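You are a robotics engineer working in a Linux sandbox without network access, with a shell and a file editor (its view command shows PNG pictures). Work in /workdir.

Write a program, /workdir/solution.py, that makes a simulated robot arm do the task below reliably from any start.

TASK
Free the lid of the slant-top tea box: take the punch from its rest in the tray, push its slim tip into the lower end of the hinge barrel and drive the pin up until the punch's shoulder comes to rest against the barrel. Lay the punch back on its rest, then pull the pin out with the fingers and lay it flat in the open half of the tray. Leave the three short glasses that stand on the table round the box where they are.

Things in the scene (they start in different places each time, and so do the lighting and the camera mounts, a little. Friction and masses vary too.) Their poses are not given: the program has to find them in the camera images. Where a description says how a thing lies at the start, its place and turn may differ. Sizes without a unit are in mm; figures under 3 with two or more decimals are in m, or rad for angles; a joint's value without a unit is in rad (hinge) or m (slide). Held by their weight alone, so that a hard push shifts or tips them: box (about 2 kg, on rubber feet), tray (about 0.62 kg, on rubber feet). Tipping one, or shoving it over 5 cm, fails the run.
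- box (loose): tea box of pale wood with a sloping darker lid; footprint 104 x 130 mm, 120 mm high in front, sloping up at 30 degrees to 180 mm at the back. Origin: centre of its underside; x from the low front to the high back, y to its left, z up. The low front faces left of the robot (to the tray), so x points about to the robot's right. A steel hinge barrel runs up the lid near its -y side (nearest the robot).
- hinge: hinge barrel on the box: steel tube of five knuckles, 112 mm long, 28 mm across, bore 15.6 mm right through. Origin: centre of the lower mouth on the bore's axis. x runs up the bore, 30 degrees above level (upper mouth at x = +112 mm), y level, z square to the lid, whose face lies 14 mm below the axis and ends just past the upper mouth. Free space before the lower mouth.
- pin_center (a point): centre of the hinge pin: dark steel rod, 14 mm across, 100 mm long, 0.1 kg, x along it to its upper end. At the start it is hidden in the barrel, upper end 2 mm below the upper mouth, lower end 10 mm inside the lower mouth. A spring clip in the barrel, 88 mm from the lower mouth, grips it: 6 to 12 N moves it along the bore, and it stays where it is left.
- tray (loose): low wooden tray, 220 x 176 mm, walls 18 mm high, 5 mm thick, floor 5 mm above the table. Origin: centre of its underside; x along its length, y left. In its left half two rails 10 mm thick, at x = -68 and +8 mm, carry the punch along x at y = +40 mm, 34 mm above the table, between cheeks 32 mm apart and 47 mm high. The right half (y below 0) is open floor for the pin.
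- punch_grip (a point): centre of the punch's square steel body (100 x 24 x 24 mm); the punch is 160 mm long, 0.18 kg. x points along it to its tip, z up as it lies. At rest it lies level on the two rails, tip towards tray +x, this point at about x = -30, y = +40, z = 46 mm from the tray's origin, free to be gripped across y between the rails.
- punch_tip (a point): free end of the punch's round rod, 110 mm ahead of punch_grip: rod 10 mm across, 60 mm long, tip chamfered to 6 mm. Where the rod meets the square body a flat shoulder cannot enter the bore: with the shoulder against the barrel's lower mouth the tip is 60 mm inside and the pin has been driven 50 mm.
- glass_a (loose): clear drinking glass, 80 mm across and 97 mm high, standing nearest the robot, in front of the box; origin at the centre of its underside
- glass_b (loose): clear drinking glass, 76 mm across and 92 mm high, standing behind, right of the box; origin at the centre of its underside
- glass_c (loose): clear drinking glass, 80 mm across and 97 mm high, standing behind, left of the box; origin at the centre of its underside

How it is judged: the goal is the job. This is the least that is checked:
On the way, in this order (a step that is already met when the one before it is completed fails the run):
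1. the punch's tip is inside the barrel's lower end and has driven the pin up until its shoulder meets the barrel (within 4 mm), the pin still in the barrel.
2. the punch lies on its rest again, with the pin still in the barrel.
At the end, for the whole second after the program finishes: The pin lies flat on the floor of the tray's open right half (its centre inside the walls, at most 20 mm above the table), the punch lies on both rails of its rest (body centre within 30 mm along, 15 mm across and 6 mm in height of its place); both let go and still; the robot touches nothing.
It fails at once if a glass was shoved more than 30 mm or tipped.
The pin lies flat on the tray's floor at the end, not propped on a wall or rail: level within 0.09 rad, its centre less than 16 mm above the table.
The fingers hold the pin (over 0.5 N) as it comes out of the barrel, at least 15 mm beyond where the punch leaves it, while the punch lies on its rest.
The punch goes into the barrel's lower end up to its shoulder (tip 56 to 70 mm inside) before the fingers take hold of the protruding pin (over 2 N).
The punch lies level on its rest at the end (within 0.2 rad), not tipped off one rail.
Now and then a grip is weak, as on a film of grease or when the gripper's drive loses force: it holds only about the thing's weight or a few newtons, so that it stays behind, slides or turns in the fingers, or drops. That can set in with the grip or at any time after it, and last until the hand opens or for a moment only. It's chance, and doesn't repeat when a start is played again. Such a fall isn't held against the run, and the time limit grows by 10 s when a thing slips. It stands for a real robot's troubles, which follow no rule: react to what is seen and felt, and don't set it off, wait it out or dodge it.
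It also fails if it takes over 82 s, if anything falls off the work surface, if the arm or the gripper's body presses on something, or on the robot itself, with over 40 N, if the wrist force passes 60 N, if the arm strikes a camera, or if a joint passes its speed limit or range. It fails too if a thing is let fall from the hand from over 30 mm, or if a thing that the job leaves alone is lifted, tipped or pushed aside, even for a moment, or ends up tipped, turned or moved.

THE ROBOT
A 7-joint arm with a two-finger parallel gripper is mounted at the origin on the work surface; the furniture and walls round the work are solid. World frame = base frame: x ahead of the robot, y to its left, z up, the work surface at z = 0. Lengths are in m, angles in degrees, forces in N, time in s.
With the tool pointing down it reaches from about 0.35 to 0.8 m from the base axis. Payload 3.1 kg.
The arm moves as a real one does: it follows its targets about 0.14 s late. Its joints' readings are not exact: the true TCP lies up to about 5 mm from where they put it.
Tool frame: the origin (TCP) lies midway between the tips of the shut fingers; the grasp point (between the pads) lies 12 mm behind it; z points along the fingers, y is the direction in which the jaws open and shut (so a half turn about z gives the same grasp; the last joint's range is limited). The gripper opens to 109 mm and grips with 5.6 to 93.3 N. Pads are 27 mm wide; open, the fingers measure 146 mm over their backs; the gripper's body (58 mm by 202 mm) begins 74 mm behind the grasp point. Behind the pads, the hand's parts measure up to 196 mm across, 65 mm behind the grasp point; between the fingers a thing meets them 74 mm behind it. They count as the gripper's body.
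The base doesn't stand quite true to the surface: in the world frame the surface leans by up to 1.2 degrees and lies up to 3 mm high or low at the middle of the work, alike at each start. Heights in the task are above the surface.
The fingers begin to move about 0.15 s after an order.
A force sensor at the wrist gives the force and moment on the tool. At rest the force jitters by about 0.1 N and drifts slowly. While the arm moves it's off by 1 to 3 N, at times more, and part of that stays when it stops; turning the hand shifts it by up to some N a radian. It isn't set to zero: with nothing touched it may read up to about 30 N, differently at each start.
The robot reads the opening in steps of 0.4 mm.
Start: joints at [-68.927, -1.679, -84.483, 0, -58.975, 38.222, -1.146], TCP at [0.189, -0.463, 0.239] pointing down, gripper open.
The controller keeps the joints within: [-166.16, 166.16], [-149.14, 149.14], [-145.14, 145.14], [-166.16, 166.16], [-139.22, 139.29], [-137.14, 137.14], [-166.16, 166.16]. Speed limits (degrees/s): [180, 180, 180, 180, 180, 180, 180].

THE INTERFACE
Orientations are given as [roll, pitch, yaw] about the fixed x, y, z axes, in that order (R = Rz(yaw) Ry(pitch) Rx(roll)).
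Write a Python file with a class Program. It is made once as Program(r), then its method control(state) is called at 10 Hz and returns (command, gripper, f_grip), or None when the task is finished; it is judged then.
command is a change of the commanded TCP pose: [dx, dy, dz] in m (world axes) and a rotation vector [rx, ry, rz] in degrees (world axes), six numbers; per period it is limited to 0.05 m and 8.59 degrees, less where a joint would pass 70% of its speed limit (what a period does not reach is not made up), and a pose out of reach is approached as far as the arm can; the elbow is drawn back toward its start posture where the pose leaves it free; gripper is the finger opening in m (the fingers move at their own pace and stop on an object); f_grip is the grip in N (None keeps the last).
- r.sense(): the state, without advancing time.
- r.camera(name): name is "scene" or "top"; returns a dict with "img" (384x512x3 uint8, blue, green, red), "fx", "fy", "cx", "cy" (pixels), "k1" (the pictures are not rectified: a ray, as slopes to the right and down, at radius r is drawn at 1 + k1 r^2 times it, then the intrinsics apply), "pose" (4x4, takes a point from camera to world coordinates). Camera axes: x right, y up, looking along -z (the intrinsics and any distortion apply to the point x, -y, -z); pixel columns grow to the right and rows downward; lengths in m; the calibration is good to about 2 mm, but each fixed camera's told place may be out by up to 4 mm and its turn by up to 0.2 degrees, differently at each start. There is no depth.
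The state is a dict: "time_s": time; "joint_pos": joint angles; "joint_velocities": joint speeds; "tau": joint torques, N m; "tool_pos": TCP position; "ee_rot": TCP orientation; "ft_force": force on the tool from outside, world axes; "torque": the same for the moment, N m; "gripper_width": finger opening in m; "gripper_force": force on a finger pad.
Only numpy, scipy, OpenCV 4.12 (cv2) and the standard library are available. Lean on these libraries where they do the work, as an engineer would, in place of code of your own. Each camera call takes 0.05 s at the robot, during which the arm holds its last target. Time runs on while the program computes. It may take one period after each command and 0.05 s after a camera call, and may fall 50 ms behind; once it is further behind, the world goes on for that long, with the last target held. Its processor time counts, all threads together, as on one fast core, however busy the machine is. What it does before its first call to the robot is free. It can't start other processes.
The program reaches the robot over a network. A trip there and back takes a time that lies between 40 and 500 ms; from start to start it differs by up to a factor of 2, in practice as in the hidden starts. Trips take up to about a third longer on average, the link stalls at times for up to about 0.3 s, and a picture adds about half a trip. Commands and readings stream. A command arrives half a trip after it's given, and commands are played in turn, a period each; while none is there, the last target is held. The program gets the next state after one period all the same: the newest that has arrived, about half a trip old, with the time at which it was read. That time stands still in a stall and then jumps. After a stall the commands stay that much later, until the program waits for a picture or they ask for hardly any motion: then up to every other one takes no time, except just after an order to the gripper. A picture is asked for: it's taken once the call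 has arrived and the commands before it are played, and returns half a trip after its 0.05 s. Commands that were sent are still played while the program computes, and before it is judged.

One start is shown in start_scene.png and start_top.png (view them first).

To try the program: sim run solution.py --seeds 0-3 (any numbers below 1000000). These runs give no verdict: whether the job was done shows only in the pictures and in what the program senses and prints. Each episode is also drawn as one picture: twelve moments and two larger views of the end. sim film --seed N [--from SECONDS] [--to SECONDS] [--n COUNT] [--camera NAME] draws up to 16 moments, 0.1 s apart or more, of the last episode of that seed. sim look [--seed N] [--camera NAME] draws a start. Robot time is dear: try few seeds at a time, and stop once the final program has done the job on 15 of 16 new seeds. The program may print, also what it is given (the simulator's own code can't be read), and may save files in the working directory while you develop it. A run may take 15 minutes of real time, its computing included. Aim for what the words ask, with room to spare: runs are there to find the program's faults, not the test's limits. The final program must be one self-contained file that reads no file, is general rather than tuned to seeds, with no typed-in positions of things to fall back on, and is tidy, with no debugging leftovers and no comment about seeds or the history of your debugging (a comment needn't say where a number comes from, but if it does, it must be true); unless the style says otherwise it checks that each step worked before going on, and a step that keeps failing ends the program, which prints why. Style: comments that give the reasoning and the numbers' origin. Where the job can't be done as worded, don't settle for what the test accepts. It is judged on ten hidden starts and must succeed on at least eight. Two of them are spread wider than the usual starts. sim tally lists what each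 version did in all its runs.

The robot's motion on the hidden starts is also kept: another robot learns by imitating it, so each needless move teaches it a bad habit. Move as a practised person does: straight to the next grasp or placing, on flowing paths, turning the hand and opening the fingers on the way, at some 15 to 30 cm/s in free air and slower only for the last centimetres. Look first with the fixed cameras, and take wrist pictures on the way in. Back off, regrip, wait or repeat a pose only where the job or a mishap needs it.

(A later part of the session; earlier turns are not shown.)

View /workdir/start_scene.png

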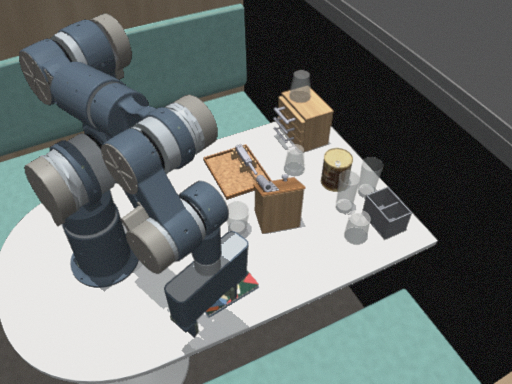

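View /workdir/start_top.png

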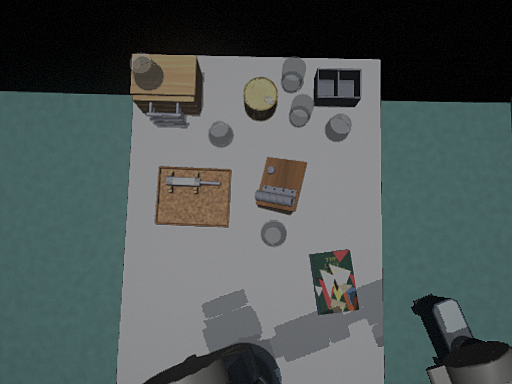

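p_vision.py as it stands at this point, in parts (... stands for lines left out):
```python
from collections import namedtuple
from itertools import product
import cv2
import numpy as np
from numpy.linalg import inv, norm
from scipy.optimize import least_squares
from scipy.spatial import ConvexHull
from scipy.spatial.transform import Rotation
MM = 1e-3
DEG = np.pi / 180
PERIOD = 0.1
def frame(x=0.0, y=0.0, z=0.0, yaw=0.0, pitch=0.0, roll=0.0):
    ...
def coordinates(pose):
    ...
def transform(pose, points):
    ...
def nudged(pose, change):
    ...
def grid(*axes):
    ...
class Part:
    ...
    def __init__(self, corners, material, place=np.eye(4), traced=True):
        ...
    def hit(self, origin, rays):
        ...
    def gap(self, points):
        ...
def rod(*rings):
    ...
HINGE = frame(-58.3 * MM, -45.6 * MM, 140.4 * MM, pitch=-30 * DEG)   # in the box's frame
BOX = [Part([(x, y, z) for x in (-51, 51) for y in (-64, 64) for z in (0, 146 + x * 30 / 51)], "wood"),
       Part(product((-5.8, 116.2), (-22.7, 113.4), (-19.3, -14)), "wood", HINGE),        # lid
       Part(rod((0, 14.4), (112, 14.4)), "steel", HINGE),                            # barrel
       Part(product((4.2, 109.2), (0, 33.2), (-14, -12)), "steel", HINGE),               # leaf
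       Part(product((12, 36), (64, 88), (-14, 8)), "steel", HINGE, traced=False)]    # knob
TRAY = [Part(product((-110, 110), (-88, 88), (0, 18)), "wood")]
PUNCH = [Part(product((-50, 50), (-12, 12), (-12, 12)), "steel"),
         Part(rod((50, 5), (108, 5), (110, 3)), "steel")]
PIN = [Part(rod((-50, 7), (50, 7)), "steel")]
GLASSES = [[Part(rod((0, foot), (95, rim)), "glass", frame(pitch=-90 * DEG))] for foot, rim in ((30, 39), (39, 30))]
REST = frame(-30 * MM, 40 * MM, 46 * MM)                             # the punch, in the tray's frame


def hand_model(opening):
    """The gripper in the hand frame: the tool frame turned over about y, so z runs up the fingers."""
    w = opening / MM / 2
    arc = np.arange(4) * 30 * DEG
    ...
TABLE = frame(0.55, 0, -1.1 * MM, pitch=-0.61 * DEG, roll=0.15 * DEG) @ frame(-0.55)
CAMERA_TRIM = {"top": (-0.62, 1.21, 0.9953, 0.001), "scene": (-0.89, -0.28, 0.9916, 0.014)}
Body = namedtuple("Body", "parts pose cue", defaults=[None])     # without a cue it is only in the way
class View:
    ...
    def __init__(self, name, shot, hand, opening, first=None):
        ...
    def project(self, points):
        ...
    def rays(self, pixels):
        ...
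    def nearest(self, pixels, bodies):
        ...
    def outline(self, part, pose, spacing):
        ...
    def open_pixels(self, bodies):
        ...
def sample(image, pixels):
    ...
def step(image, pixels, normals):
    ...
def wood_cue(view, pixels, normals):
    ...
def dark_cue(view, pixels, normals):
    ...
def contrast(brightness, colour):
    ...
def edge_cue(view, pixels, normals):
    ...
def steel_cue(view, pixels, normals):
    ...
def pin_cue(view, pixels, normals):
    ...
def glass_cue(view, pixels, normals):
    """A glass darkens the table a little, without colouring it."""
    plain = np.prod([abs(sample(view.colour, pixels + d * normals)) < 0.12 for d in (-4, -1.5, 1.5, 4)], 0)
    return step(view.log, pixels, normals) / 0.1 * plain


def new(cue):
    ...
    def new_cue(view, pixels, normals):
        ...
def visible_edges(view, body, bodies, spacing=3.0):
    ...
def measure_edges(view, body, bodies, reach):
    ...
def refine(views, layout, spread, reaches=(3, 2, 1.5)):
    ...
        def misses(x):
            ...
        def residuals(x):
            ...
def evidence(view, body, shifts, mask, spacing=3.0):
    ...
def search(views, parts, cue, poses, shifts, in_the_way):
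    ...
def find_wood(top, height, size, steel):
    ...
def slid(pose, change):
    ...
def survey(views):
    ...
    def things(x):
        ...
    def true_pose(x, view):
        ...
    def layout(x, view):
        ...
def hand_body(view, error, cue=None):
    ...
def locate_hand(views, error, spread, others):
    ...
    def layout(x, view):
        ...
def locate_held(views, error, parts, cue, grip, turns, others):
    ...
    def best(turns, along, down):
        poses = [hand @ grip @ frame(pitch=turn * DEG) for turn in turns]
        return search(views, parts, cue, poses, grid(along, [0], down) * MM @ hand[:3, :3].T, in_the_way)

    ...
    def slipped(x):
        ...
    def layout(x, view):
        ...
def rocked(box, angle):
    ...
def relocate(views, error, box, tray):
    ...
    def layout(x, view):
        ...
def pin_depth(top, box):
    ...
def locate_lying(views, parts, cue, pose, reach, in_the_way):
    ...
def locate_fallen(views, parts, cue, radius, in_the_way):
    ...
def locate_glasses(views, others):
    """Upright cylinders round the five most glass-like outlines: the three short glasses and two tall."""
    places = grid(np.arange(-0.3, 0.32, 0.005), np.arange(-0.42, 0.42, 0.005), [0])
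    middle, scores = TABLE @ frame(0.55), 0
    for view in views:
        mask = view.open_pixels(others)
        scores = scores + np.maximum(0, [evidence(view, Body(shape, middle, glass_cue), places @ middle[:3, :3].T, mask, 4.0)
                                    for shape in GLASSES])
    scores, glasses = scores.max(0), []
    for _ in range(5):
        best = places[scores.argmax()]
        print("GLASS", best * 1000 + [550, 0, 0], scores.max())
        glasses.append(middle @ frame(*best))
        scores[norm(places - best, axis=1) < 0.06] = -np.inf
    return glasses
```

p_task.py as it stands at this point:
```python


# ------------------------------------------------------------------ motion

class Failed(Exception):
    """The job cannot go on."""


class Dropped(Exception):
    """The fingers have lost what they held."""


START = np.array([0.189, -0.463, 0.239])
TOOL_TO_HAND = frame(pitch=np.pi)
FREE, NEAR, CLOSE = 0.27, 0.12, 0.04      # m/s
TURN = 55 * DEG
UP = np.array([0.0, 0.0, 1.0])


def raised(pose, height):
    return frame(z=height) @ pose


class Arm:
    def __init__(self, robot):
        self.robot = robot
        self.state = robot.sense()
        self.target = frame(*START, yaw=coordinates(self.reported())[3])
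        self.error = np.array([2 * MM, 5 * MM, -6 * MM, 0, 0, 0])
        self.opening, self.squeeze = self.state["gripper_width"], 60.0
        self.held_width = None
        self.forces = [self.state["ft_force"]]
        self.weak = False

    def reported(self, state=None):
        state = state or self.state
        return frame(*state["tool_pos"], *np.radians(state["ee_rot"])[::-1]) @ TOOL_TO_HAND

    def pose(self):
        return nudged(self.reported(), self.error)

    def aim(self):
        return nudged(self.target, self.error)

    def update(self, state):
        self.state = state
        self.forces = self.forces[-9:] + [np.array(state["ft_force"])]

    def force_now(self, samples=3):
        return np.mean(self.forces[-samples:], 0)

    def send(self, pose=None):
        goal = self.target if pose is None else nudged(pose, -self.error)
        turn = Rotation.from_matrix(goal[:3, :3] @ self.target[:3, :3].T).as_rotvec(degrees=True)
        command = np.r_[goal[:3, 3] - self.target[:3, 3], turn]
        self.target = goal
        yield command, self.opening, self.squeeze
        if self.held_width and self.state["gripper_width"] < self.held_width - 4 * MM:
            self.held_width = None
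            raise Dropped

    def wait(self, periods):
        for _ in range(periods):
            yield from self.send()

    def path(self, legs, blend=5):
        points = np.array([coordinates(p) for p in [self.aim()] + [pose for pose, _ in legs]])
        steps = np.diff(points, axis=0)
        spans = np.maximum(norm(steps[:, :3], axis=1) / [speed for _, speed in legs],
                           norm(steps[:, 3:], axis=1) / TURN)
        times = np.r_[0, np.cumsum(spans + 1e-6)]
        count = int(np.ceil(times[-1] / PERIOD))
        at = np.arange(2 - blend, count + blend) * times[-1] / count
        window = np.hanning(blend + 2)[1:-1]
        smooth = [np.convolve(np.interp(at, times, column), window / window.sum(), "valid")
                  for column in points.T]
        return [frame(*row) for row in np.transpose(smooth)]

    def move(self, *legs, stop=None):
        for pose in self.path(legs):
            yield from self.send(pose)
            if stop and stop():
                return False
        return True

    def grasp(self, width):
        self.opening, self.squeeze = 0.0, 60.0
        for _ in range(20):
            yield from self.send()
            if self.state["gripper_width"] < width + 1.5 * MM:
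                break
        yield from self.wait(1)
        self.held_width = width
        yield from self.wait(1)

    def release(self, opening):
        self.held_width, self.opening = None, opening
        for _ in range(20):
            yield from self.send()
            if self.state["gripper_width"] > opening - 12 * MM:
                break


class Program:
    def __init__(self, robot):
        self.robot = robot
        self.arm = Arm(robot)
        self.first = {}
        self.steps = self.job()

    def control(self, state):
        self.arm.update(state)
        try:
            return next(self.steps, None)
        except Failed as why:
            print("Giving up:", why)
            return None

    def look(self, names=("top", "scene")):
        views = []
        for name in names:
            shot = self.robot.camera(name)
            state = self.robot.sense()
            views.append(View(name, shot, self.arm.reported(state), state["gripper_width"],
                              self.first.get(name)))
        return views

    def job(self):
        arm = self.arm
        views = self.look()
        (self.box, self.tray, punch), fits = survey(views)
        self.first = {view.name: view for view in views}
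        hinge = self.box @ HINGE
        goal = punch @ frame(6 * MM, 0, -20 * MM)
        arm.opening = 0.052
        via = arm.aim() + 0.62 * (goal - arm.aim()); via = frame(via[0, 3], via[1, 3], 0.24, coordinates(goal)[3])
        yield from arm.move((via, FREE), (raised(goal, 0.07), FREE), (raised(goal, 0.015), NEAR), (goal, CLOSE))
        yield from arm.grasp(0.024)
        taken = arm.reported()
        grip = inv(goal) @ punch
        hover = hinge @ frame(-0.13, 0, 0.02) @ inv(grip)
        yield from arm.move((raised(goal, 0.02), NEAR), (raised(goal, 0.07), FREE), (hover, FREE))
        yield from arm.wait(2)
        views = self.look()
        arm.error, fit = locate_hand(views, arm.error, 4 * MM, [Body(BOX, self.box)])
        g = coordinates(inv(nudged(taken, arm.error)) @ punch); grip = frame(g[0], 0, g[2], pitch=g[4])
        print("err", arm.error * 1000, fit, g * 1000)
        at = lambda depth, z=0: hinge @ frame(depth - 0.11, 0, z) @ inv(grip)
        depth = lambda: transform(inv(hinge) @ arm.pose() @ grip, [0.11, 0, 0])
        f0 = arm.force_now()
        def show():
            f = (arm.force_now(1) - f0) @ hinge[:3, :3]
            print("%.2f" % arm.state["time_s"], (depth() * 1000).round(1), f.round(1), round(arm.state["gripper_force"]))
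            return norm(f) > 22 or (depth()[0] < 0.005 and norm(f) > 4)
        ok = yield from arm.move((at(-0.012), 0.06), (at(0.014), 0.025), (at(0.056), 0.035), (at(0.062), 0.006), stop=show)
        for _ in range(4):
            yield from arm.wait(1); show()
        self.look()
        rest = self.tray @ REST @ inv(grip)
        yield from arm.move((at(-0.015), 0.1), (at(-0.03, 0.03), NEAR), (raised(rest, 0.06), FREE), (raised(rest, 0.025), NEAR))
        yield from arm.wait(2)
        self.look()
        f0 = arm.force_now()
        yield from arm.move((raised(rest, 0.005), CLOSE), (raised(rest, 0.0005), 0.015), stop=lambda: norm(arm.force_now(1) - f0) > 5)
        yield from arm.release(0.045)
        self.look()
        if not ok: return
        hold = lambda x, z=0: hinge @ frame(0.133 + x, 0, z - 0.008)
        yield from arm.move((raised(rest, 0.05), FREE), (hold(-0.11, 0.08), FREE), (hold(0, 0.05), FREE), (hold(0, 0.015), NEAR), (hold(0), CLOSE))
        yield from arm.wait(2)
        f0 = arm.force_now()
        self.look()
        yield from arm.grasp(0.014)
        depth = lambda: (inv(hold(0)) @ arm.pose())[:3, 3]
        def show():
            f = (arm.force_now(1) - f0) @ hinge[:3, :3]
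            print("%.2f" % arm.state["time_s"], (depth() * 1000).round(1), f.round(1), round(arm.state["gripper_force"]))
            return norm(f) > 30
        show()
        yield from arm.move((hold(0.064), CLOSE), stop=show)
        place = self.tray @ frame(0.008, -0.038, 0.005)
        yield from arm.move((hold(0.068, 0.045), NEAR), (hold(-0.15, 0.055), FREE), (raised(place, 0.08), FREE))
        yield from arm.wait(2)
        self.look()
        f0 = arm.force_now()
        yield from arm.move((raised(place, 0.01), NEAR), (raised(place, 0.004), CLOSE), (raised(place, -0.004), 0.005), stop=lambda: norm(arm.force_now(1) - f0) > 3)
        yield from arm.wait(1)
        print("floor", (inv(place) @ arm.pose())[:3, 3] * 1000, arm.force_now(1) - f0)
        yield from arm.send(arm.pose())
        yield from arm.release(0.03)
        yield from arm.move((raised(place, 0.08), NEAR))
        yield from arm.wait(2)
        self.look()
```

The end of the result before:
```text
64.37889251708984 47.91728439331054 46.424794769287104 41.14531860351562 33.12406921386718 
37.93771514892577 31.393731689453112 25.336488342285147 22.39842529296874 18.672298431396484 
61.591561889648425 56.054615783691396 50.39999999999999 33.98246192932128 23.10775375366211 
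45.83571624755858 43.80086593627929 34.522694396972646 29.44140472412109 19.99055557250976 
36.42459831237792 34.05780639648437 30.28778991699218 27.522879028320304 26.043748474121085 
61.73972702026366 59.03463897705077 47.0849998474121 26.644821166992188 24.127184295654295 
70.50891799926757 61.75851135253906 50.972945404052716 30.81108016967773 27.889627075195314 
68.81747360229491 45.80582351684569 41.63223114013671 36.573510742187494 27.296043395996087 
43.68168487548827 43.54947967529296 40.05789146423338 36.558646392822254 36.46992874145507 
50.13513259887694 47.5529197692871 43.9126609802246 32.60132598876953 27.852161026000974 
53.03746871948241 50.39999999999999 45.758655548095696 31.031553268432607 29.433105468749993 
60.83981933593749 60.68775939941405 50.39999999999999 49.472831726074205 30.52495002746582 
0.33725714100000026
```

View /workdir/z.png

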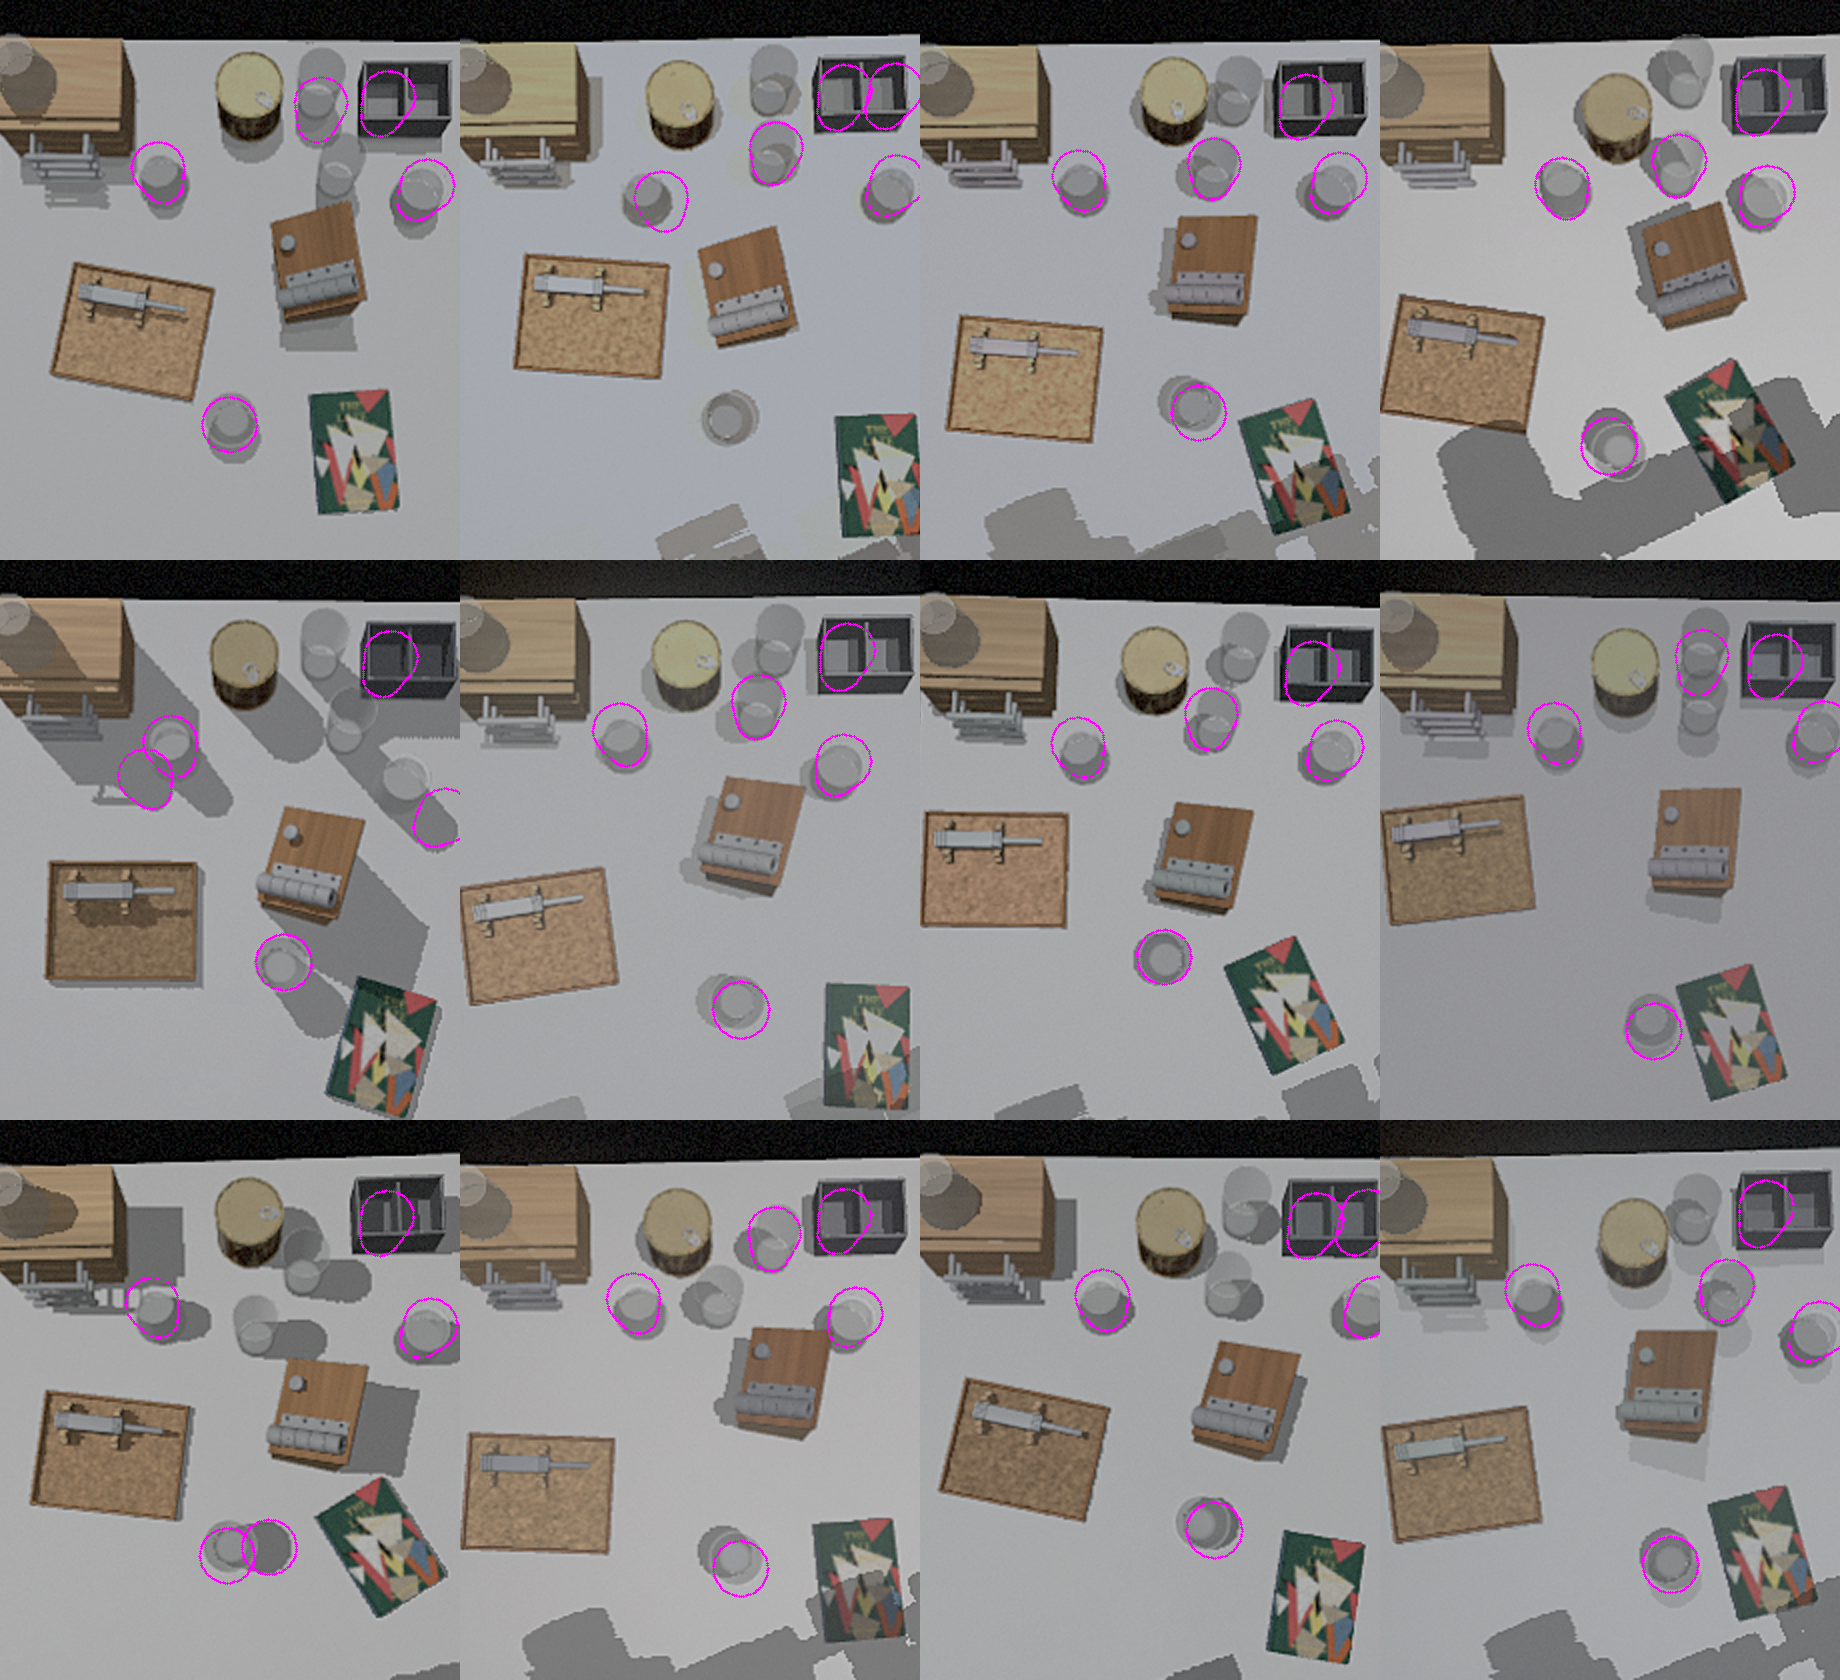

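```bash
cd /workdir; python3 - <<'E'
s=open('p_vision.py').read()
s=s.replace("< 0.12 for d in","< 0.2 for d in").replace("for _ in range(5):\n        best = places","for _ in range(6):\n        best = places")
s=s.replace("grid(along, [0], down) * MM @ hand[:3, :3].T","grid(along, [0], down) * MM @ (hand @ grip)[:3, :3].T")
s=s.replace('''PUNCH = [Part''','''TRAY_SOLIDS = ([Part(product((x - 2.5, x + 2.5), (-88, 88), (0, 18)), "wood") for x in (-107.5, 107.5)]
               + [Part(product((-110, 110), (y - 2.5, y + 2.5), (0, 18)), "wood") for y in (-85.5, 85.5)]
               + [Part(product((x - 5, x + 5), (10, 70), (0, 47)), "wood") for x in (-68, 8)])
TRAY_FLOOR = Part(product((-110, 110), (-88, 88), (-50, 5)), "wood")
PUNCH = [Part''')
open('p_vision.py','w').write(s)
E
cat > p_task.py <<'E'


# ------------------------------------------------------------------ motion

class Failed(Exception):
    """The job cannot go on."""


class Mishap(Exception):
    """A step went wrong in a way that a fresh look and another try may mend."""


START = (0.189, -0.463, 0.239)       # the commanded start; the arm sags 12 mm from it until it first moves
TOOL_TO_HAND = frame(pitch=np.pi)
FREE, NEAR, CLOSE, CREEP = 0.27, 0.13, 0.045, 0.012       # m/s: in free air down to the last millimetres
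TURN = 60 * DEG                                           # per s; the joints stay under half their limit
FIRM, EASY, LIGHT = 60.0, 15.0, 6.0                       # grip, N


def raised(pose, height):
    return frame(z=height) @ pose


class Arm:
    """Turns wanted hand poses into commands. Its moves are generators that yield one command a period.

    Poses are given as the cameras see them; `error` is the seen pose of the hand less the reported one.
    """

    def __init__(self, state):
        self.state = state
        self.forces = [state["ft_force"]]
        self.target = frame(*START, yaw=coordinates(self.reported(state))[3])
        self.error = np.zeros(6)
        self.opening, self.squeeze = state["gripper_width"], FIRM
        self.held_width = None       # the opening while something is held
        self.doubt = False           # whether the held thing may have moved in the fingers

    @staticmethod
    def reported(state):
        return frame(*state["tool_pos"], *np.radians(state["ee_rot"])[::-1]) @ TOOL_TO_HAND

    def update(self, state):
        self.state = state
        self.forces = self.forces[-9:] + [np.array(state["ft_force"])]

    def pose(self):
        return nudged(self.reported(self.state), self.error)

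    def aim(self):
        return nudged(self.target, self.error)

    def force(self, samples):
        return np.mean(self.forces[-samples:], 0)

    def weak(self):
        return self.state["gripper_force"] < 0.8 * self.squeeze

    def send(self, pose=None):
        """One period towards the pose (None: stay), watching over what the fingers hold."""
        goal = self.target if pose is None else nudged(pose, -self.error)
        turn = Rotation.from_matrix(goal[:3, :3] @ self.target[:3, :3].T).as_rotvec(degrees=True)
        command = np.r_[goal[:3, 3] - self.target[:3, 3], turn]
        self.target = goal
        yield command, self.opening, self.squeeze
        if self.held_width:
            self.doubt |= self.weak()
            if self.state["gripper_width"] < 5 * MM:
                self.held_width = None
                raise Mishap("the fingers lost their hold")

    def wait(self, periods):
        for _ in range(periods):
            yield from self.send()

    def path(self, legs, blend):
        """Poses, a period apart, along (pose, speed) legs.

        Smoothing the timed polyline over `blend` periods rounds its corners and eases start and
        stop. Yaw is never wrapped, which keeps the last joint within its range.
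        """
        points = np.array([coordinates(pose) for pose in [self.aim()] + [pose for pose, _ in legs]])
        steps = np.diff(points, axis=0)
        spans = np.maximum(norm(steps[:, :3], axis=1) / [speed for _, speed in legs],
                           norm(steps[:, 3:], axis=1) / TURN)
        times = np.r_[0, np.cumsum(spans + 1e-6)]
        count = int(np.ceil(times[-1] / PERIOD))
        at = np.arange(2 - blend, count + blend) * times[-1] / count
        window = np.hanning(blend + 2)[1:-1]
        smooth = [np.convolve(np.interp(at, times, column), window / window.sum(), "valid")
                  for column in points.T]
        return [frame(*row) for row in np.transpose(smooth)]

    def move(self, *legs, blend=6, limit=20.0, watch=None):
        """Follows the legs, calling watch() each period. Backs off if the force rises by `limit`."""
        zero = self.force(3)
        for pose in self.path(legs, blend):
            yield from self.send(pose)
            if watch:
                watch()
            if norm(self.force(1) - zero) > limit:
                yield from self.back_off()
                raise Mishap("the hand met something")

    def back_off(self):
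        """Takes back the lead that the target has over the hand, at once, and rises a little."""
        blocked = self.pose()
        for pose in np.linspace(coordinates(self.aim()), coordinates(blocked), 4)[1:]:
            yield from self.send(frame(*pose))
        for pose in self.path([(raised(blocked, 30 * MM), NEAR)], 3):
            yield from self.send(pose)
        self.doubt = True

    def grasp(self, width):
        """Shuts the fingers on a thing of this width."""
        self.opening, self.squeeze = 0.0, FIRM
        widths = [self.state["gripper_width"]]
        for _ in range(20):
            yield from self.send()
            widths.append(self.state["gripper_width"])
            if not self.weak() or (widths[-1] < width + 2 * MM and widths[-2] - widths[-1] < 1 * MM):
                break
        if not width - 3 * MM < widths[-1] < 1.45 * width:       # a square is 1.41 times wider askew
            raise Mishap("the fingers missed")
        self.held_width, self.doubt = widths[-1], False

    def release(self, opening):
        clear = self.state["gripper_width"] + 6 * MM
        self.held_width, self.opening = None, opening
        for _ in range(20):
            yield from self.send()
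            if self.state["gripper_width"] > min(clear, opening - 2 * MM):
                return
        raise Failed("the fingers do not open")


class Give:
    """Keeps a rod off the wall of the bore: a force across it is answered by a step aside.

    A step is smaller than the play in the bore, and the next waits out the 0.4 s between command
    and felt effect, so it cannot ring.
    """

    def __init__(self, size):
        self.size, self.offset, self.pause = size, np.zeros(3), 0

    def feel(self, force):
        across = force * [0, 1, 1]
        self.pause -= 1
        if self.pause <= 0 and norm(across) > 2.2:       # moving alone gives up to about 1.5 N
            self.offset += self.size * across / norm(across)
            self.pause = 4


def hand_points(opening):
    """Points over the hand's fingers, slides, body and wrist, for checking its clearance."""
    w = opening / MM / 2
    fingers = grid([-14, 0, 14], [-w - 18, -w - 9, -w, w, w + 9, w + 18], [0, 12, 25, 45, 70])
    slides = grid([-22, 22], [-w - 46, w + 46], [77])
    body = grid([-29, 0, 29], np.linspace(-101, 101, 11), [86, 130, 196])
    return np.vstack([fingers, slides, body]) * MM


# --------------------------------------------------------------------- job

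# What differs between the two things that are handled. `balance` is where along x the weight acts
# (the punch's rod moves it 6 mm forward), `depths` are the wanted distances from fingertips to axis.
Thing = namedtuple("Thing", "name parts cue width opening balance offsets depths")
THE_PUNCH = Thing("punch", PUNCH, steel_cue, 24 * MM, 50 * MM, 6, (0, -8, 8, -20, 20, -35), (20, 14, 9, 6))
THE_PIN = Thing("pin", PIN, pin_cue, 14 * MM, 34 * MM, 0, (0, -12, 12, -24, 24, -36, 36), (7, 4.5))

TIP = frame(110 * MM)                        # in the punch's frame
PIN_START, PIN_DRIVEN = 10 * MM, 60 * MM     # depth of the pin's lower end in the bore
HOVER = (-26 * MM, 20 * MM)                  # the tip before and above the mouth, clear in both pictures
ROCK_LEVER = 0.169                           # from the bore's line to the box's rear edge
PIN_BED = frame(-8 * MM, -38 * MM, 12 * MM)  # the pin in the tray: the open fingers clear wall and rails
PARK = frame(0.38, 0.34, 0.25, -90 * DEG)    # from here the arm hides nothing from either camera
TRIES = 6


class Program:
    def __init__(self, robot):
        self.robot = robot
        self.arm = Arm(robot.sense())
        self.first = {}              # the first view from each camera
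        self.box = self.tray = None
        self.glasses = []            # looked for only if something has fallen
        self.punch = self.pin = None     # poses while they lie loose
        self.pin_at = PIN_START      # None once the pin is out of the barrel
        self.grip = None             # pose of the held thing in the hand frame
        self.taken = None            # reported hand pose at the last grasp
        self.steps = self.job()

    def control(self, state):
        self.arm.update(state)
        try:
            return next(self.steps, None)
        except Failed as why:
            print("Giving up:", why)
            return None

    def job(self):
        self.look_over_table()
        yield from self.persist("driving the pin and laying the punch back", self.punch_round)
        yield from self.persist("bringing the pin to the tray", self.pin_round)
        print("Done at %.1f s." % self.arm.state["time_s"])

    def persist(self, what, one_round):
        for _ in range(TRIES):
            if (yield from one_round()):
                return
        raise Failed("%s failed %d times" % (what, TRIES))

    def note(self, text):
        print("%.1f s: %s" % (self.arm.state["time_s"], text))

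    # ---- looking

    def look(self, *names):
        views = []
        for name in names or ("top", "scene"):
            shot = self.robot.camera(name)
            state = self.robot.sense()
            views.append(View(name, shot, Arm.reported(state), state["gripper_width"], self.first.get(name)))
        return views

    def in_the_way(self, view):
        return [Body(BOX, self.box), hand_body(view, self.arm.error)]

    def look_over_table(self):
        views = self.look()
        (self.box, self.tray, self.punch), fits = survey(views)
        for name, fit in zip(("box", "tray", "punch"), fits):
            if fit < 0.5:            # good fits reach 0.8 or more, wrong ones stay under 0.1
                raise Failed("the %s is not to be seen" % name)
        self.first = {view.name: view for view in views}
        # The hand in these pictures shows most of the cameras' shared error, so the first grasp is
        # centred. In practice runs the error at the work was 1.8 and 0.5 mm more than seen here.
        error, fit = locate_hand(views, np.zeros(6), 3 * MM, [])
        if fit > 0.5:
            self.arm.error[:2] = error[:2] + [1.8 * MM, 0.5 * MM]
        print("SURVEY", np.round(fits, 2) * 100, self.arm.error[:3] * 1000, round(fit, 2))

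    def check_hand(self, views):
        error, fit = locate_hand(views, self.arm.error, 2 * MM, [Body(BOX, self.box)])
        print("HAND", error[:3] * 1000, round(fit, 2))
        if fit > 0.5:
            self.arm.error = error

    def check_grip(self, views, thing, turns):
        """Looks how the thing sits in the fingers; true if it has slipped."""
        seen = locate_held(views, self.arm.error, thing.parts, thing.cue, self.grip, turns, [Body(BOX, self.box)])
        slipped, self.grip = seen is not self.grip, seen
        if slipped:
            self.note("the %s has slipped in the fingers" % thing.name)
        return slipped

    def see_lying(self, views, thing, place, reach):
        """The thing's pose if it lies level near the place, or None."""
        pose, score = locate_lying(views, thing.parts, thing.cue, place, reach, self.in_the_way(views[-1]))
        return pose if score > 18 * len(views) else None      # seen whole, it scores 24 or more in a view

    def search_table(self, thing, place, reach):
        """Clears the view and finds a thing that is not where it should be."""
        yield from self.arm.move(*self.route(PARK))
        yield from self.arm.wait(2)
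        views = self.look()
        self.box, self.tray, _ = relocate(views, self.arm.error, self.box, self.tray)
        if not self.glasses:
            self.glasses = locate_glasses(list(self.first.values()), [Body(BOX, self.box), Body(TRAY, self.tray)])
        if thing is THE_PIN and self.pin_at:
            self.pin_at = pin_depth(views[0], self.box)
            if self.pin_at:
                return None
        pose = self.see_lying(views, thing, self.tray @ place, reach)
        if pose is None:
            pose, score = locate_fallen(views, thing.parts, thing.cue, thing.width / 2, self.in_the_way(views[-1]))
            if score < 22:
                raise Failed("the fallen %s is not to be seen" % thing.name)
        return pose

    # ---- getting about

    def route(self, goal):
        """Legs to a point above the goal, higher than the glasses and over the box where it is near."""
        start, end = coordinates(self.arm.aim()), coordinates(goal)
        if norm(end[:2] - start[:2]) < 25 * MM and abs(end[3] - start[3]) < 15 * DEG:
            return [(frame(*end[:2], max(start[2], end[2]), *end[3:]), NEAR)]
        lifted = start.copy()
        lifted[2], end[2] = max(start[2], 0.11), max(end[2], 0.11)
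        line = np.linspace(lifted, end, 41)
        over_box = line[norm(line[:, :2] - self.box[:2, 3], axis=1) < 0.17]
        over_box[:, 2] = np.maximum(over_box[:, 2], 0.25)        # the driven pin ends 0.225 m up
        return [(frame(*point), FREE) for point in (lifted, *over_box[:1], *over_box[-1:], end)]

    def plan_grasp(self, thing, pose):
        """The best hand pose for picking the thing up: deep, at its balance point and clear of the rest."""
        solids = [(part, self.box) for part in BOX] + [(part, self.tray) for part in TRAY_SOLIDS]
        solids += [(GLASS_ROOM, glass) for glass in self.glasses]
        if thing is THE_PIN:
            solids += [(part, self.punch) for part in PUNCH]
        points = hand_points(thing.opening)
        yaw_now, bearing = coordinates(self.arm.aim())[3], np.arctan2(pose[1, 3], pose[0, 3])
        options = []
        for flip, offset, tilt, depth in product((0, np.pi), thing.offsets, (0, -15, 15, -30, 30), thing.depths):
            hand = pose @ frame((thing.balance + offset) * MM) @ frame(yaw=flip, pitch=tilt * DEG) @ frame(z=-depth * MM)
            yaw = np.arctan2(hand[1, 0], hand[0, 0])
            if abs(yaw - bearing) < 145 * DEG:           # the last joint turns 166 degrees each way
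                options.append((abs(offset) + abs(tilt) + 2 * (thing.depths[0] - depth) + abs(yaw - yaw_now), hand))
        best = (-np.inf, None)
        for _, hand in sorted(options, key=lambda option: option[0]):
            low = transform(hand, points)
            ground = min(transform(inv(TABLE), low)[:, 2].min(), TRAY_FLOOR.gap(transform(inv(self.tray), low)).min())
            if ground < 1.5 * MM:
                continue
            swept = np.vstack([low + rise * hand[:3, 2] for rise in (0, 0.03, 0.06)])
            room = min(part.gap(transform(inv(place), swept)).min() for part, place in solids)
            if room > 6 * MM:
                return hand
            if room > best[0] + 1 * MM:
                best = (room, hand)
        print("ROOM", best[0])
        if best[0] < -1 * MM:
            raise Failed("there is no room to grasp the %s where it lies" % thing.name)
        return best[1]

    def take(self, thing, pose):
        arm = self.arm
        hand = self.plan_grasp(thing, pose)
        arm.opening = thing.opening
        off = norm(arm.aim()[:3, 3] - hand[:3, 3])
        if off < 25 * MM and abs(coordinates(inv(hand) @ arm.aim())[3]) < 15 * DEG:
            yield from arm.move((hand, CLOSE), blend=3)          # the open fingers are round it already
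        else:
            above = hand @ frame(z=40 * MM)
            yield from arm.move(*self.route(above), (above, FREE), (hand @ frame(z=12 * MM), NEAR), (hand, CLOSE),
                                limit=8.0)
        yield from arm.grasp(thing.width)
        self.taken = Arm.reported(arm.state)
        self.infer_grip(pose)

    def infer_grip(self, pose):
        """The grip that follows from where the thing lay; the shutting jaws centre and align it."""
        x, _, z, yaw, pitch, _ = coordinates(inv(nudged(self.taken, self.arm.error)) @ pose)
        self.grip = frame(x, 0, z, np.pi * round(yaw / np.pi), pitch)

    def holding(self, pose):
        """The hand pose that puts the held thing at this pose."""
        return pose @ inv(self.grip)

    # ---- the punch

    def punch_round(self):
        """Takes the punch, drives the pin if that is still to do, and lays the punch on its rest.

        Laying it down is also the cure for a bad grip: the next round takes it afresh.
        """
        arm, reach = self.arm, (30 * MM, 4 * MM, 0)
        try:
            legs = []
            if not arm.held_width:
                yield from self.take(THE_PUNCH, self.punch)
                legs = [(raised(arm.aim(), 15 * MM), NEAR), (raised(arm.aim(), 65 * MM), FREE)]
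                if not self.driven():
                    legs = yield from self.drive(legs)
            yield from self.lay_punch(legs)
        except Mishap as why:
            self.note(why)
            if arm.held_width:
                return False
            yield from arm.release(THE_PUNCH.opening)
        self.punch = self.see_lying(self.look("scene"), THE_PUNCH, self.tray @ REST, reach)
        if self.punch is None:
            self.punch = yield from self.search_table(THE_PUNCH, REST, reach)
        x, y, z, yaw, pitch, _ = abs(coordinates(inv(self.tray @ REST) @ self.punch))
        # The body lies on both rails while it is less than 17 mm off along them.
        return self.driven() and x < 13 * MM and y < 7 * MM and z < 5 * MM and max(yaw, pitch) < 8 * DEG

    def driven(self):
        return self.pin_at > PIN_DRIVEN - 2.6 * MM

    def tip_at(self, depth, y=0.0, z=0.0):
        # The rod has 2.8 mm of play, but the body clears the lid's lip by only 2 mm: aim 0.4 mm high.
        return self.holding(self.box @ HINGE @ frame(depth, y, z + 0.4 * MM) @ inv(TIP))

    def tip_depth(self):
        return (inv(self.box @ HINGE) @ self.arm.pose() @ self.grip @ TIP)[0, 3]

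    def clear_of_box(self):
        """Legs that bring a punch lifted from the far side of the box round to its front."""
        here = self.arm.aim()
        if transform(inv(self.box), here[:3, 3])[0] < -0.17 and abs(coordinates(self.holding(self.box))[3] - coordinates(here)[3]) < 60 * DEG:
            return []
        front = self.holding(self.box @ frame(-0.2, -0.046, 0.14))
        return [(frame(*pose[:2, 3], max(pose[2, 3], 0.14), *coordinates(pose)[3:]), speed) for pose, speed in self.route(front)]

    def drive(self, legs):
        """Lines the punch up by eye and pushes. Returns the legs that take it away from the barrel."""
        arm = self.arm
        legs = legs[:1] + (self.clear_of_box() or legs[1:])
        for attempt in range(2):
            yield from arm.move(*legs, (self.tip_at(HOVER[0], z=HOVER[1]), FREE))
            yield from arm.wait(2)
            views = self.look()
            if attempt == 0:
                self.check_hand(views)
                self.infer_grip(self.punch)
            before = self.grip
            slipped = self.check_grip(views, THE_PUNCH, np.arange(-15, 46, 2.5))
            x, _, _, _, pitch, _ = coordinates(inv(before) @ self.grip)
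            # Past these limits the fingers would come near the box, or hold little of the punch.
            if arm.weak() or abs(x) > 15 * MM or abs(pitch) > 15 * DEG or self.grip[2, 3] < 2 * MM or (attempt and not slipped):
                self.note("the grip is not good enough to push with")
                arm.doubt = True
                return []
            if slipped:
                yield from arm.move((self.tip_at(HOVER[0], z=HOVER[1]), NEAR), blend=3)
            entered, aside = yield from self.push_home()
            legs = [(self.tip_at(-14 * MM, *aside), 0.09)]
            if entered:
                break
            self.note("the tip missed the bore")
            arm.doubt = True
        return legs + [(self.tip_at(-30 * MM, z=30 * MM), NEAR)]

    def push_home(self):
        """Pushes in strokes, with a look after each; one stroke does it unless something gives way."""
        arm, give = self.arm, Give(1.5 * MM)
        zero = arm.force(3)
        depth, goal, wary = HOVER[0], PIN_DRIVEN + 1.5 * MM, True
        for _ in range(4):
            depth, missed = yield from self.stroke(depth, goal, zero, give, wary)
            if missed:
                return False, give.offset[1:]
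            yield from arm.wait(2)
            views = self.look()
            self.box, self.tray, rock = relocate(views, arm.error, self.box, self.tray)
            was_at, self.pin_at = self.pin_at, pin_depth(views[0], rocked(self.box, rock)) or self.pin_at
            print("PUSHED depth %.1f rock %.2f pin %.1f" % (depth * 1000, rock / DEG, self.pin_at * 1000), give.offset * 1000)
            if self.driven():
                break
            # The hand's travel that reached neither the pin nor the box's rocking was lost in the fingers.
            touching = depth - rock * ROCK_LEVER
            if touching - self.pin_at > 12 * MM or self.pin_at < was_at + 2 * MM:
                self.note("the pin does not follow the hand")
                arm.doubt = True
                self.grip = self.grip @ frame(-max(touching - self.pin_at, 0))
                break
            goal, wary = touching + PIN_DRIVEN - self.pin_at + 1.5 * MM, False
            if rock > 1 * DEG:
                # Rubbing has rocked the box: let it down, and go on a little higher, as slips are downward.
                depth = touching - 4 * MM
                yield from arm.move((self.tip_at(depth, *give.offset[1:]), CLOSE), blend=3)
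                give.offset[2] += 1.2 * MM
        return True, give.offset[1:]

    def stroke(self, depth, goal, zero, give, wary):
        """Feeds the tip from depth to goal, by feel. Returns where it stopped and whether it missed.

        The pin slides at 3 to 4.5 N and the box rocks back at about 5 N (both measured), so the
        force says little but where contact begins; if wary, an odd force ends the stroke for a look.
        """
        arm, speed, felt, pushes = self.arm, 0.0, None, []
        axes = (self.box @ HINGE)[:3, :3]
        while depth < goal - 1e-6:
            top_speed = 0.03 if depth < -8 * MM else 0.022 if depth < PIN_START + 2 * MM else 0.04
            speed = min(speed + 0.012, top_speed, max(CREEP, (goal - depth) / 0.3))
            depth = min(depth + speed * PERIOD, goal)
            lift = HOVER[1] * np.sin(np.pi / 2 * np.clip((-8 * MM - depth) / (-8 * MM - HOVER[0]), 0, 1)) ** 2
            yield from arm.send(self.tip_at(depth, give.offset[1], give.offset[2] + lift))
            force, reached = (arm.force(2) - zero) @ axes, self.tip_depth()
            print("   %.2f" % arm.state["time_s"], "%.1f" % (reached * 1000), (arm.force(1) - zero) @ axes, round(arm.state["gripper_force"]))
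            if reached > 0:
                give.feel(force)
            if reached < 3 * MM and (-force[0] > 2.2 or norm(force) > 4):
                return depth, True
            if norm(force) > 15:
                break
            if not wary:
                continue
            if felt is None and -force[0] > 1.5:
                felt = reached - 2 * MM          # the average of two samples trails by about that
                if abs(felt - self.pin_at) > 3 * MM:
                    goal += np.clip(felt - self.pin_at, -8 * MM, 8 * MM)
            if felt is None:
                if reached > self.pin_at + 14 * MM:
                    break
            elif goal - depth > 8 * MM:
                pushes.append(-force[0])
                if len(pushes) >= 4 and (not 1.8 < np.mean(pushes[-3:]) < 5.0 or arm.weak()):
                    break
        return depth, False

    def lay_punch(self, legs):
        arm = self.arm

        def resting():
            # If the fingers sit far along the body, shift it so that they pass between the cheeks.
            along = inv(self.grip)[0, 3]
            return self.holding(self.tray @ REST @ frame(np.clip(along, -14 * MM, 14 * MM) - along))

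        def ease():
            # A light grip lets a punch that sits askew settle on both rails, and caps the force.
            if arm.aim()[2, 3] - resting()[2, 3] < 30 * MM and norm(arm.aim()[:2, 3] - resting()[:2, 3]) < 10 * MM:
                arm.squeeze = LIGHT + 2

        above = raised(resting(), 60 * MM)
        if norm(arm.aim()[:2, 3] - above[:2, 3]) > 30 * MM and not legs[1:] or self.punch_is_loose(legs):
            legs = legs + self.route(above)
        legs = legs + [(above, FREE)]
        if arm.doubt:
            yield from arm.move(*legs)
            yield from arm.wait(2)
            self.check_grip(self.look(), THE_PUNCH, np.arange(-40, 61, 2.5))
            legs = [(raised(resting(), 50 * MM), NEAR)]
        rest = resting()
        yield from arm.move(*legs, (raised(rest, 22 * MM), NEAR), (raised(rest, 4 * MM), CLOSE),
                            (raised(rest, 0.3 * MM), CREEP), limit=28.0, watch=ease)
        yield from arm.release(THE_PUNCH.opening)

    def punch_is_loose(self, legs):
        return False

    # ---- the pin

    def pin_round(self):
        arm, reach = self.arm, (40 * MM, 42 * MM, 24 * DEG)
        try:
            legs = []
            if not arm.held_width and self.pin_at:
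                legs = yield from self.pull_pin()
            elif not arm.held_width:
                yield from self.take(THE_PIN, self.pin)
                legs = self.route(self.holding(self.tray @ PIN_BED))
            yield from self.lay_pin(legs)
        except Mishap as why:
            self.note(why)
            if arm.held_width:
                return False
            yield from arm.release(THE_PIN.opening)
            if self.pin_at and (yield from self.pin_stayed()):
                return False
            self.pin = None
        else:
            self.pin = yield from self.watch_pin(reach)
        if self.pin is None:
            self.pin = yield from self.search_table(THE_PIN, PIN_BED, reach)
        return self.pin is not None and self.pin_in_bed()

    def pin_in_bed(self):
        ends = transform(inv(self.tray) @ self.pin, [[-0.05, 0, 0], [0.05, 0, 0]])
        x, y, z = ends.T
        return all(abs(x) < 105 * MM) and all(y > -83 * MM) and y.mean() < -4 * MM and all(z < 15 * MM)

    def watch_pin(self, reach):
        """The pin's pose in the tray once it has stopped rolling, or None if it is not there."""
        last = None
        for _ in range(20):
            pin = self.see_lying(self.look("scene"), THE_PIN, self.tray @ PIN_BED, reach)
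            if pin is None or (last is not None and abs((inv(last) @ pin)[1, 3]) < 0.7 * MM):
                break
            last = pin
            yield from self.arm.wait(3)
        return pin

    def pin_stayed(self):
        """Draws the hand back over the barrel, out of the top camera's way, and looks for the pin in it."""
        hinge = self.box @ HINGE
        if coordinates(inv(hinge) @ self.arm.aim())[0] < 60 * MM:
            return False
        yield from self.arm.move((self.arm.aim() @ frame(z=50 * MM), NEAR), (hinge @ frame(60 * MM, 0, 60 * MM), FREE))
        yield from self.arm.wait(2)
        self.pin_at = pin_depth(self.look("top")[0], self.box)
        return self.pin_at is not None

    def pull_pin(self):
        """Grasps the pin's end and draws it out along the bore. Returns the legs that clear the box."""
        arm, hinge = self.arm, self.box @ HINGE
        # As near the pin's middle as leaves 7 mm between pads and barrel. Out here the hand was
        # measured to sit 0.8 mm to the right of where it does before the mouth.
        hold = max(133 * MM, self.pin_at + 50 * MM)
        self.grip = frame(self.pin_at + 50 * MM - hold, 0, THE_PIN.depths[0] * MM)

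        def at(travel, y=0.0, z=0.0):
            return hinge @ frame(hold + travel, y + 0.8 * MM, z - THE_PIN.depths[0] * MM)

        arm.opening = 40 * MM
        legs = [(at(0, z=45 * MM), FREE), (at(0, z=14 * MM), NEAR), (at(0), CLOSE)]
        if transform(inv(self.box), arm.aim()[:3, 3])[0] < -0.1:
            legs = [(raised(arm.aim(), 50 * MM), FREE), (hinge @ frame(20 * MM, 0, 65 * MM), FREE)] + legs
        yield from arm.move(*legs, limit=8.0)
        zero = arm.force(3)
        yield from arm.grasp(THE_PIN.width)

        # The clip lets go when the pin's end passes 88 mm and the barrel ends at 112 mm. If the clip
        # is felt to hold on longer, the pin has slid in the fingers and needs that much more travel.
        give, speed, travel = Give(0.5 * MM), 0.0, 0.0
        goal = 122 * MM - self.pin_at
        while travel < goal:
            speed = min(speed + 0.015, 0.05)
            travel += speed * PERIOD
            yield from arm.send(at(travel, *give.offset[1:]))
            force, reached = (arm.force(2) - zero) @ hinge[:3, :3], (inv(at(0)) @ arm.pose())[0, 3]
            print("   %.2f" % arm.state["time_s"], "%.1f" % (reached * 1000), (arm.force(1) - zero) @ hinge[:3, :3], round(arm.state["gripper_force"]))
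            give.feel(force)
            if -force[0] > 2.2:
                goal = max(goal, min(reached + 28 * MM, 160 * MM - self.pin_at))
            if norm(force) > 15:
                yield from arm.move((at(0), CLOSE), blend=3, limit=40.0)
                arm.held_width = None
                raise Mishap("the pin jams")
        if arm.doubt:
            travel = 160 * MM - self.pin_at          # out even if only its very end is still held
        aside = give.offset[1:]
        return [(at(travel + 6 * MM, *aside), 0.06), (at(travel + 6 * MM, z=60 * MM), FREE),
                (hinge @ frame(0, 0, 75 * MM), FREE)]

    def lay_pin(self, legs):
        arm = self.arm
        bed = self.holding(self.tray @ PIN_BED @ frame(z=0.4 * MM))
        # High enough for the pin to hang straight down, as it may if the grip was weak.
        yield from arm.move(*legs, (raised(bed, 90 * MM), FREE))
        self.pin_at = None
        yield from arm.wait(1)
        level = self.grip
        self.check_grip(self.look("scene"), THE_PIN, np.arange(-95, 96, 5))
        ends = transform(bed @ self.grip, [[-0.05, 0, 0], [0.05, 0, 0]]) - transform(bed, level[:3, 3] * [0, 0, 1])
        low, self.grip = ends[ends[:, 2].argmin()], level
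        legs = [(raised(bed, 20 * MM), 0.17)]
        if low[2] < -15 * MM:
            # One end hangs: stand it on the floor, then swing the hand down about it, so that the
            # pin turns back level in the eased fingers.
            length, outward = norm(low), np.sign(low @ self.tray[:3, 0]) if abs(low[2]) < 0.98 * norm(low) else -1
            angles = np.linspace(np.arcsin(-low[2] / length), 0.2, 5)
            arc = [frame(*(outward * length * (1 - np.cos(a)) * self.tray[:3, 0])) @ raised(bed, length * np.sin(a))
                   for a in angles]
            legs = [(raised(arc[0], 10 * MM), NEAR)] + [(pose, CLOSE) for pose in arc]

        def ease():
            arm.squeeze = LIGHT if arm.aim()[2, 3] - bed[2, 3] < max(25 * MM, 10 * MM - low[2]) else EASY

        yield from arm.move(*legs, (raised(bed, 3 * MM), CLOSE), (bed, CREEP), limit=28.0, watch=ease)
        yield from arm.wait(1)
        yield from arm.release(28 * MM)
        yield from arm.move((bed @ frame(z=15 * MM), NEAR), (raised(bed, 80 * MM), FREE))
E
sed -i 's/^REST = frame/GLASS_ROOM = Part(rod((0, 42), (99, 42)), "glass", frame(pitch=-90 * DEG))\nREST = frame/' p_vision.py
cat > go.sh <<'E'
cat p_vision.py p_task.py p_dev.py $2 > dev.py; sim run dev.py --seeds $1 > r.log; cat r.log >> all.log; grep -vE '^       [0-9]|printed:|GLASS|drawn' r.log
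E
sh go.sh 7-9
```

```text
seed 7: ran (27.8 s, 0.48 s of it while the program computed)
  peaks (forces smoothed over 0.04 s; joint_speed as a share of its limit): {'wrist_N': 23.34, 'joint_speed': 0.26}
    SURVEY [ 96.  98. 100.] [-1.   0.9  0. ] 0.85
    key 0.37243
    HAND [-0.4  0.4  0.3] 0.68
    HELD 30.8 33.3 [ 5.   0.   2.5  0.  -5.   0. ]
    PUSHED depth 61.5 rock 0.26 pin 58.0 [0. 0. 0.]
    LYING 33.0 1.0 [-1.1 -1.6  0.   0.4]
    HELD 5.2 7.2 [-17.5   0.   -2.5   0.   14.9  -0. ]
    LYING 25.8 1.0 [ 1.1 -9.7 -0.   0.3]
    LYING 26.6 1.0 [  1.2 -10.    0.    0.3]
    Done at 26.3 s.
seed 8: ran (26.91 s, 0.77 s of it while the program computed)
  peaks (forces smoothed over 0.04 s; joint_speed as a share of its limit): {'wrist_N': 23.82, 'joint_speed': 0.27}
    SURVEY [ 96. 100. 100.] [ 1.7 -0.7  0. ] 0.75
    key 0.34482
    HAND [ 2.1 -1.4  0.2] 0.79
    HELD 49.8 51.4 [-0.   0.  -2.5  0.  -2.5  0. ]
    PUSHED depth 61.5 rock 0.15 pin 58.5 [0. 0. 0.]
    LYING 33.5 1.0 [-1.8 -0.8  0.   0.3]
    HELD 4.5 5.5 [-2.5 -0.   2.5 -0.   9.9  0. ]
    LYING 27.0 0.93 [ 0.5 -9.6 -0.  -0.7]
    LYING 27.0 1.0 [ 1.  -9.7  0.  -0.9]
    Done at 25.4 s.
seed 9: ran (27.07 s, 0.57 s of it while the program computed)
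  peaks (forces smoothed over 0.04 s; joint_speed as a share of its limit): {'wrist_N': 23.63, 'joint_speed': 0.27}
    SURVEY [100.  94. 100.] [2.1 2.9 0. ] 0.69
    key 0.34216
    HAND [4.4 4.  0.2] 0.84
    HELD 57.8 56.7 [-2.5  0.  -2.5  0.   0.   0. ]
    PUSHED depth 61.5 rock 0.07 pin 59.0 [0. 0. 0.]
    LYING 41.0 1.0 [-1.9 -0.3  0.  -0.2]
    HELD 6.8 8.1 [-17.5   0.   -5.    0.   14.9   0. ]
    LYING 26.8 0.93 [ 4.5 -1.4  0.  -0.7]
    LYING 28.0 1.0 [ 1.3 -1.5 -0.  -0.3]
    Done at 25.6 s.
3 run
```

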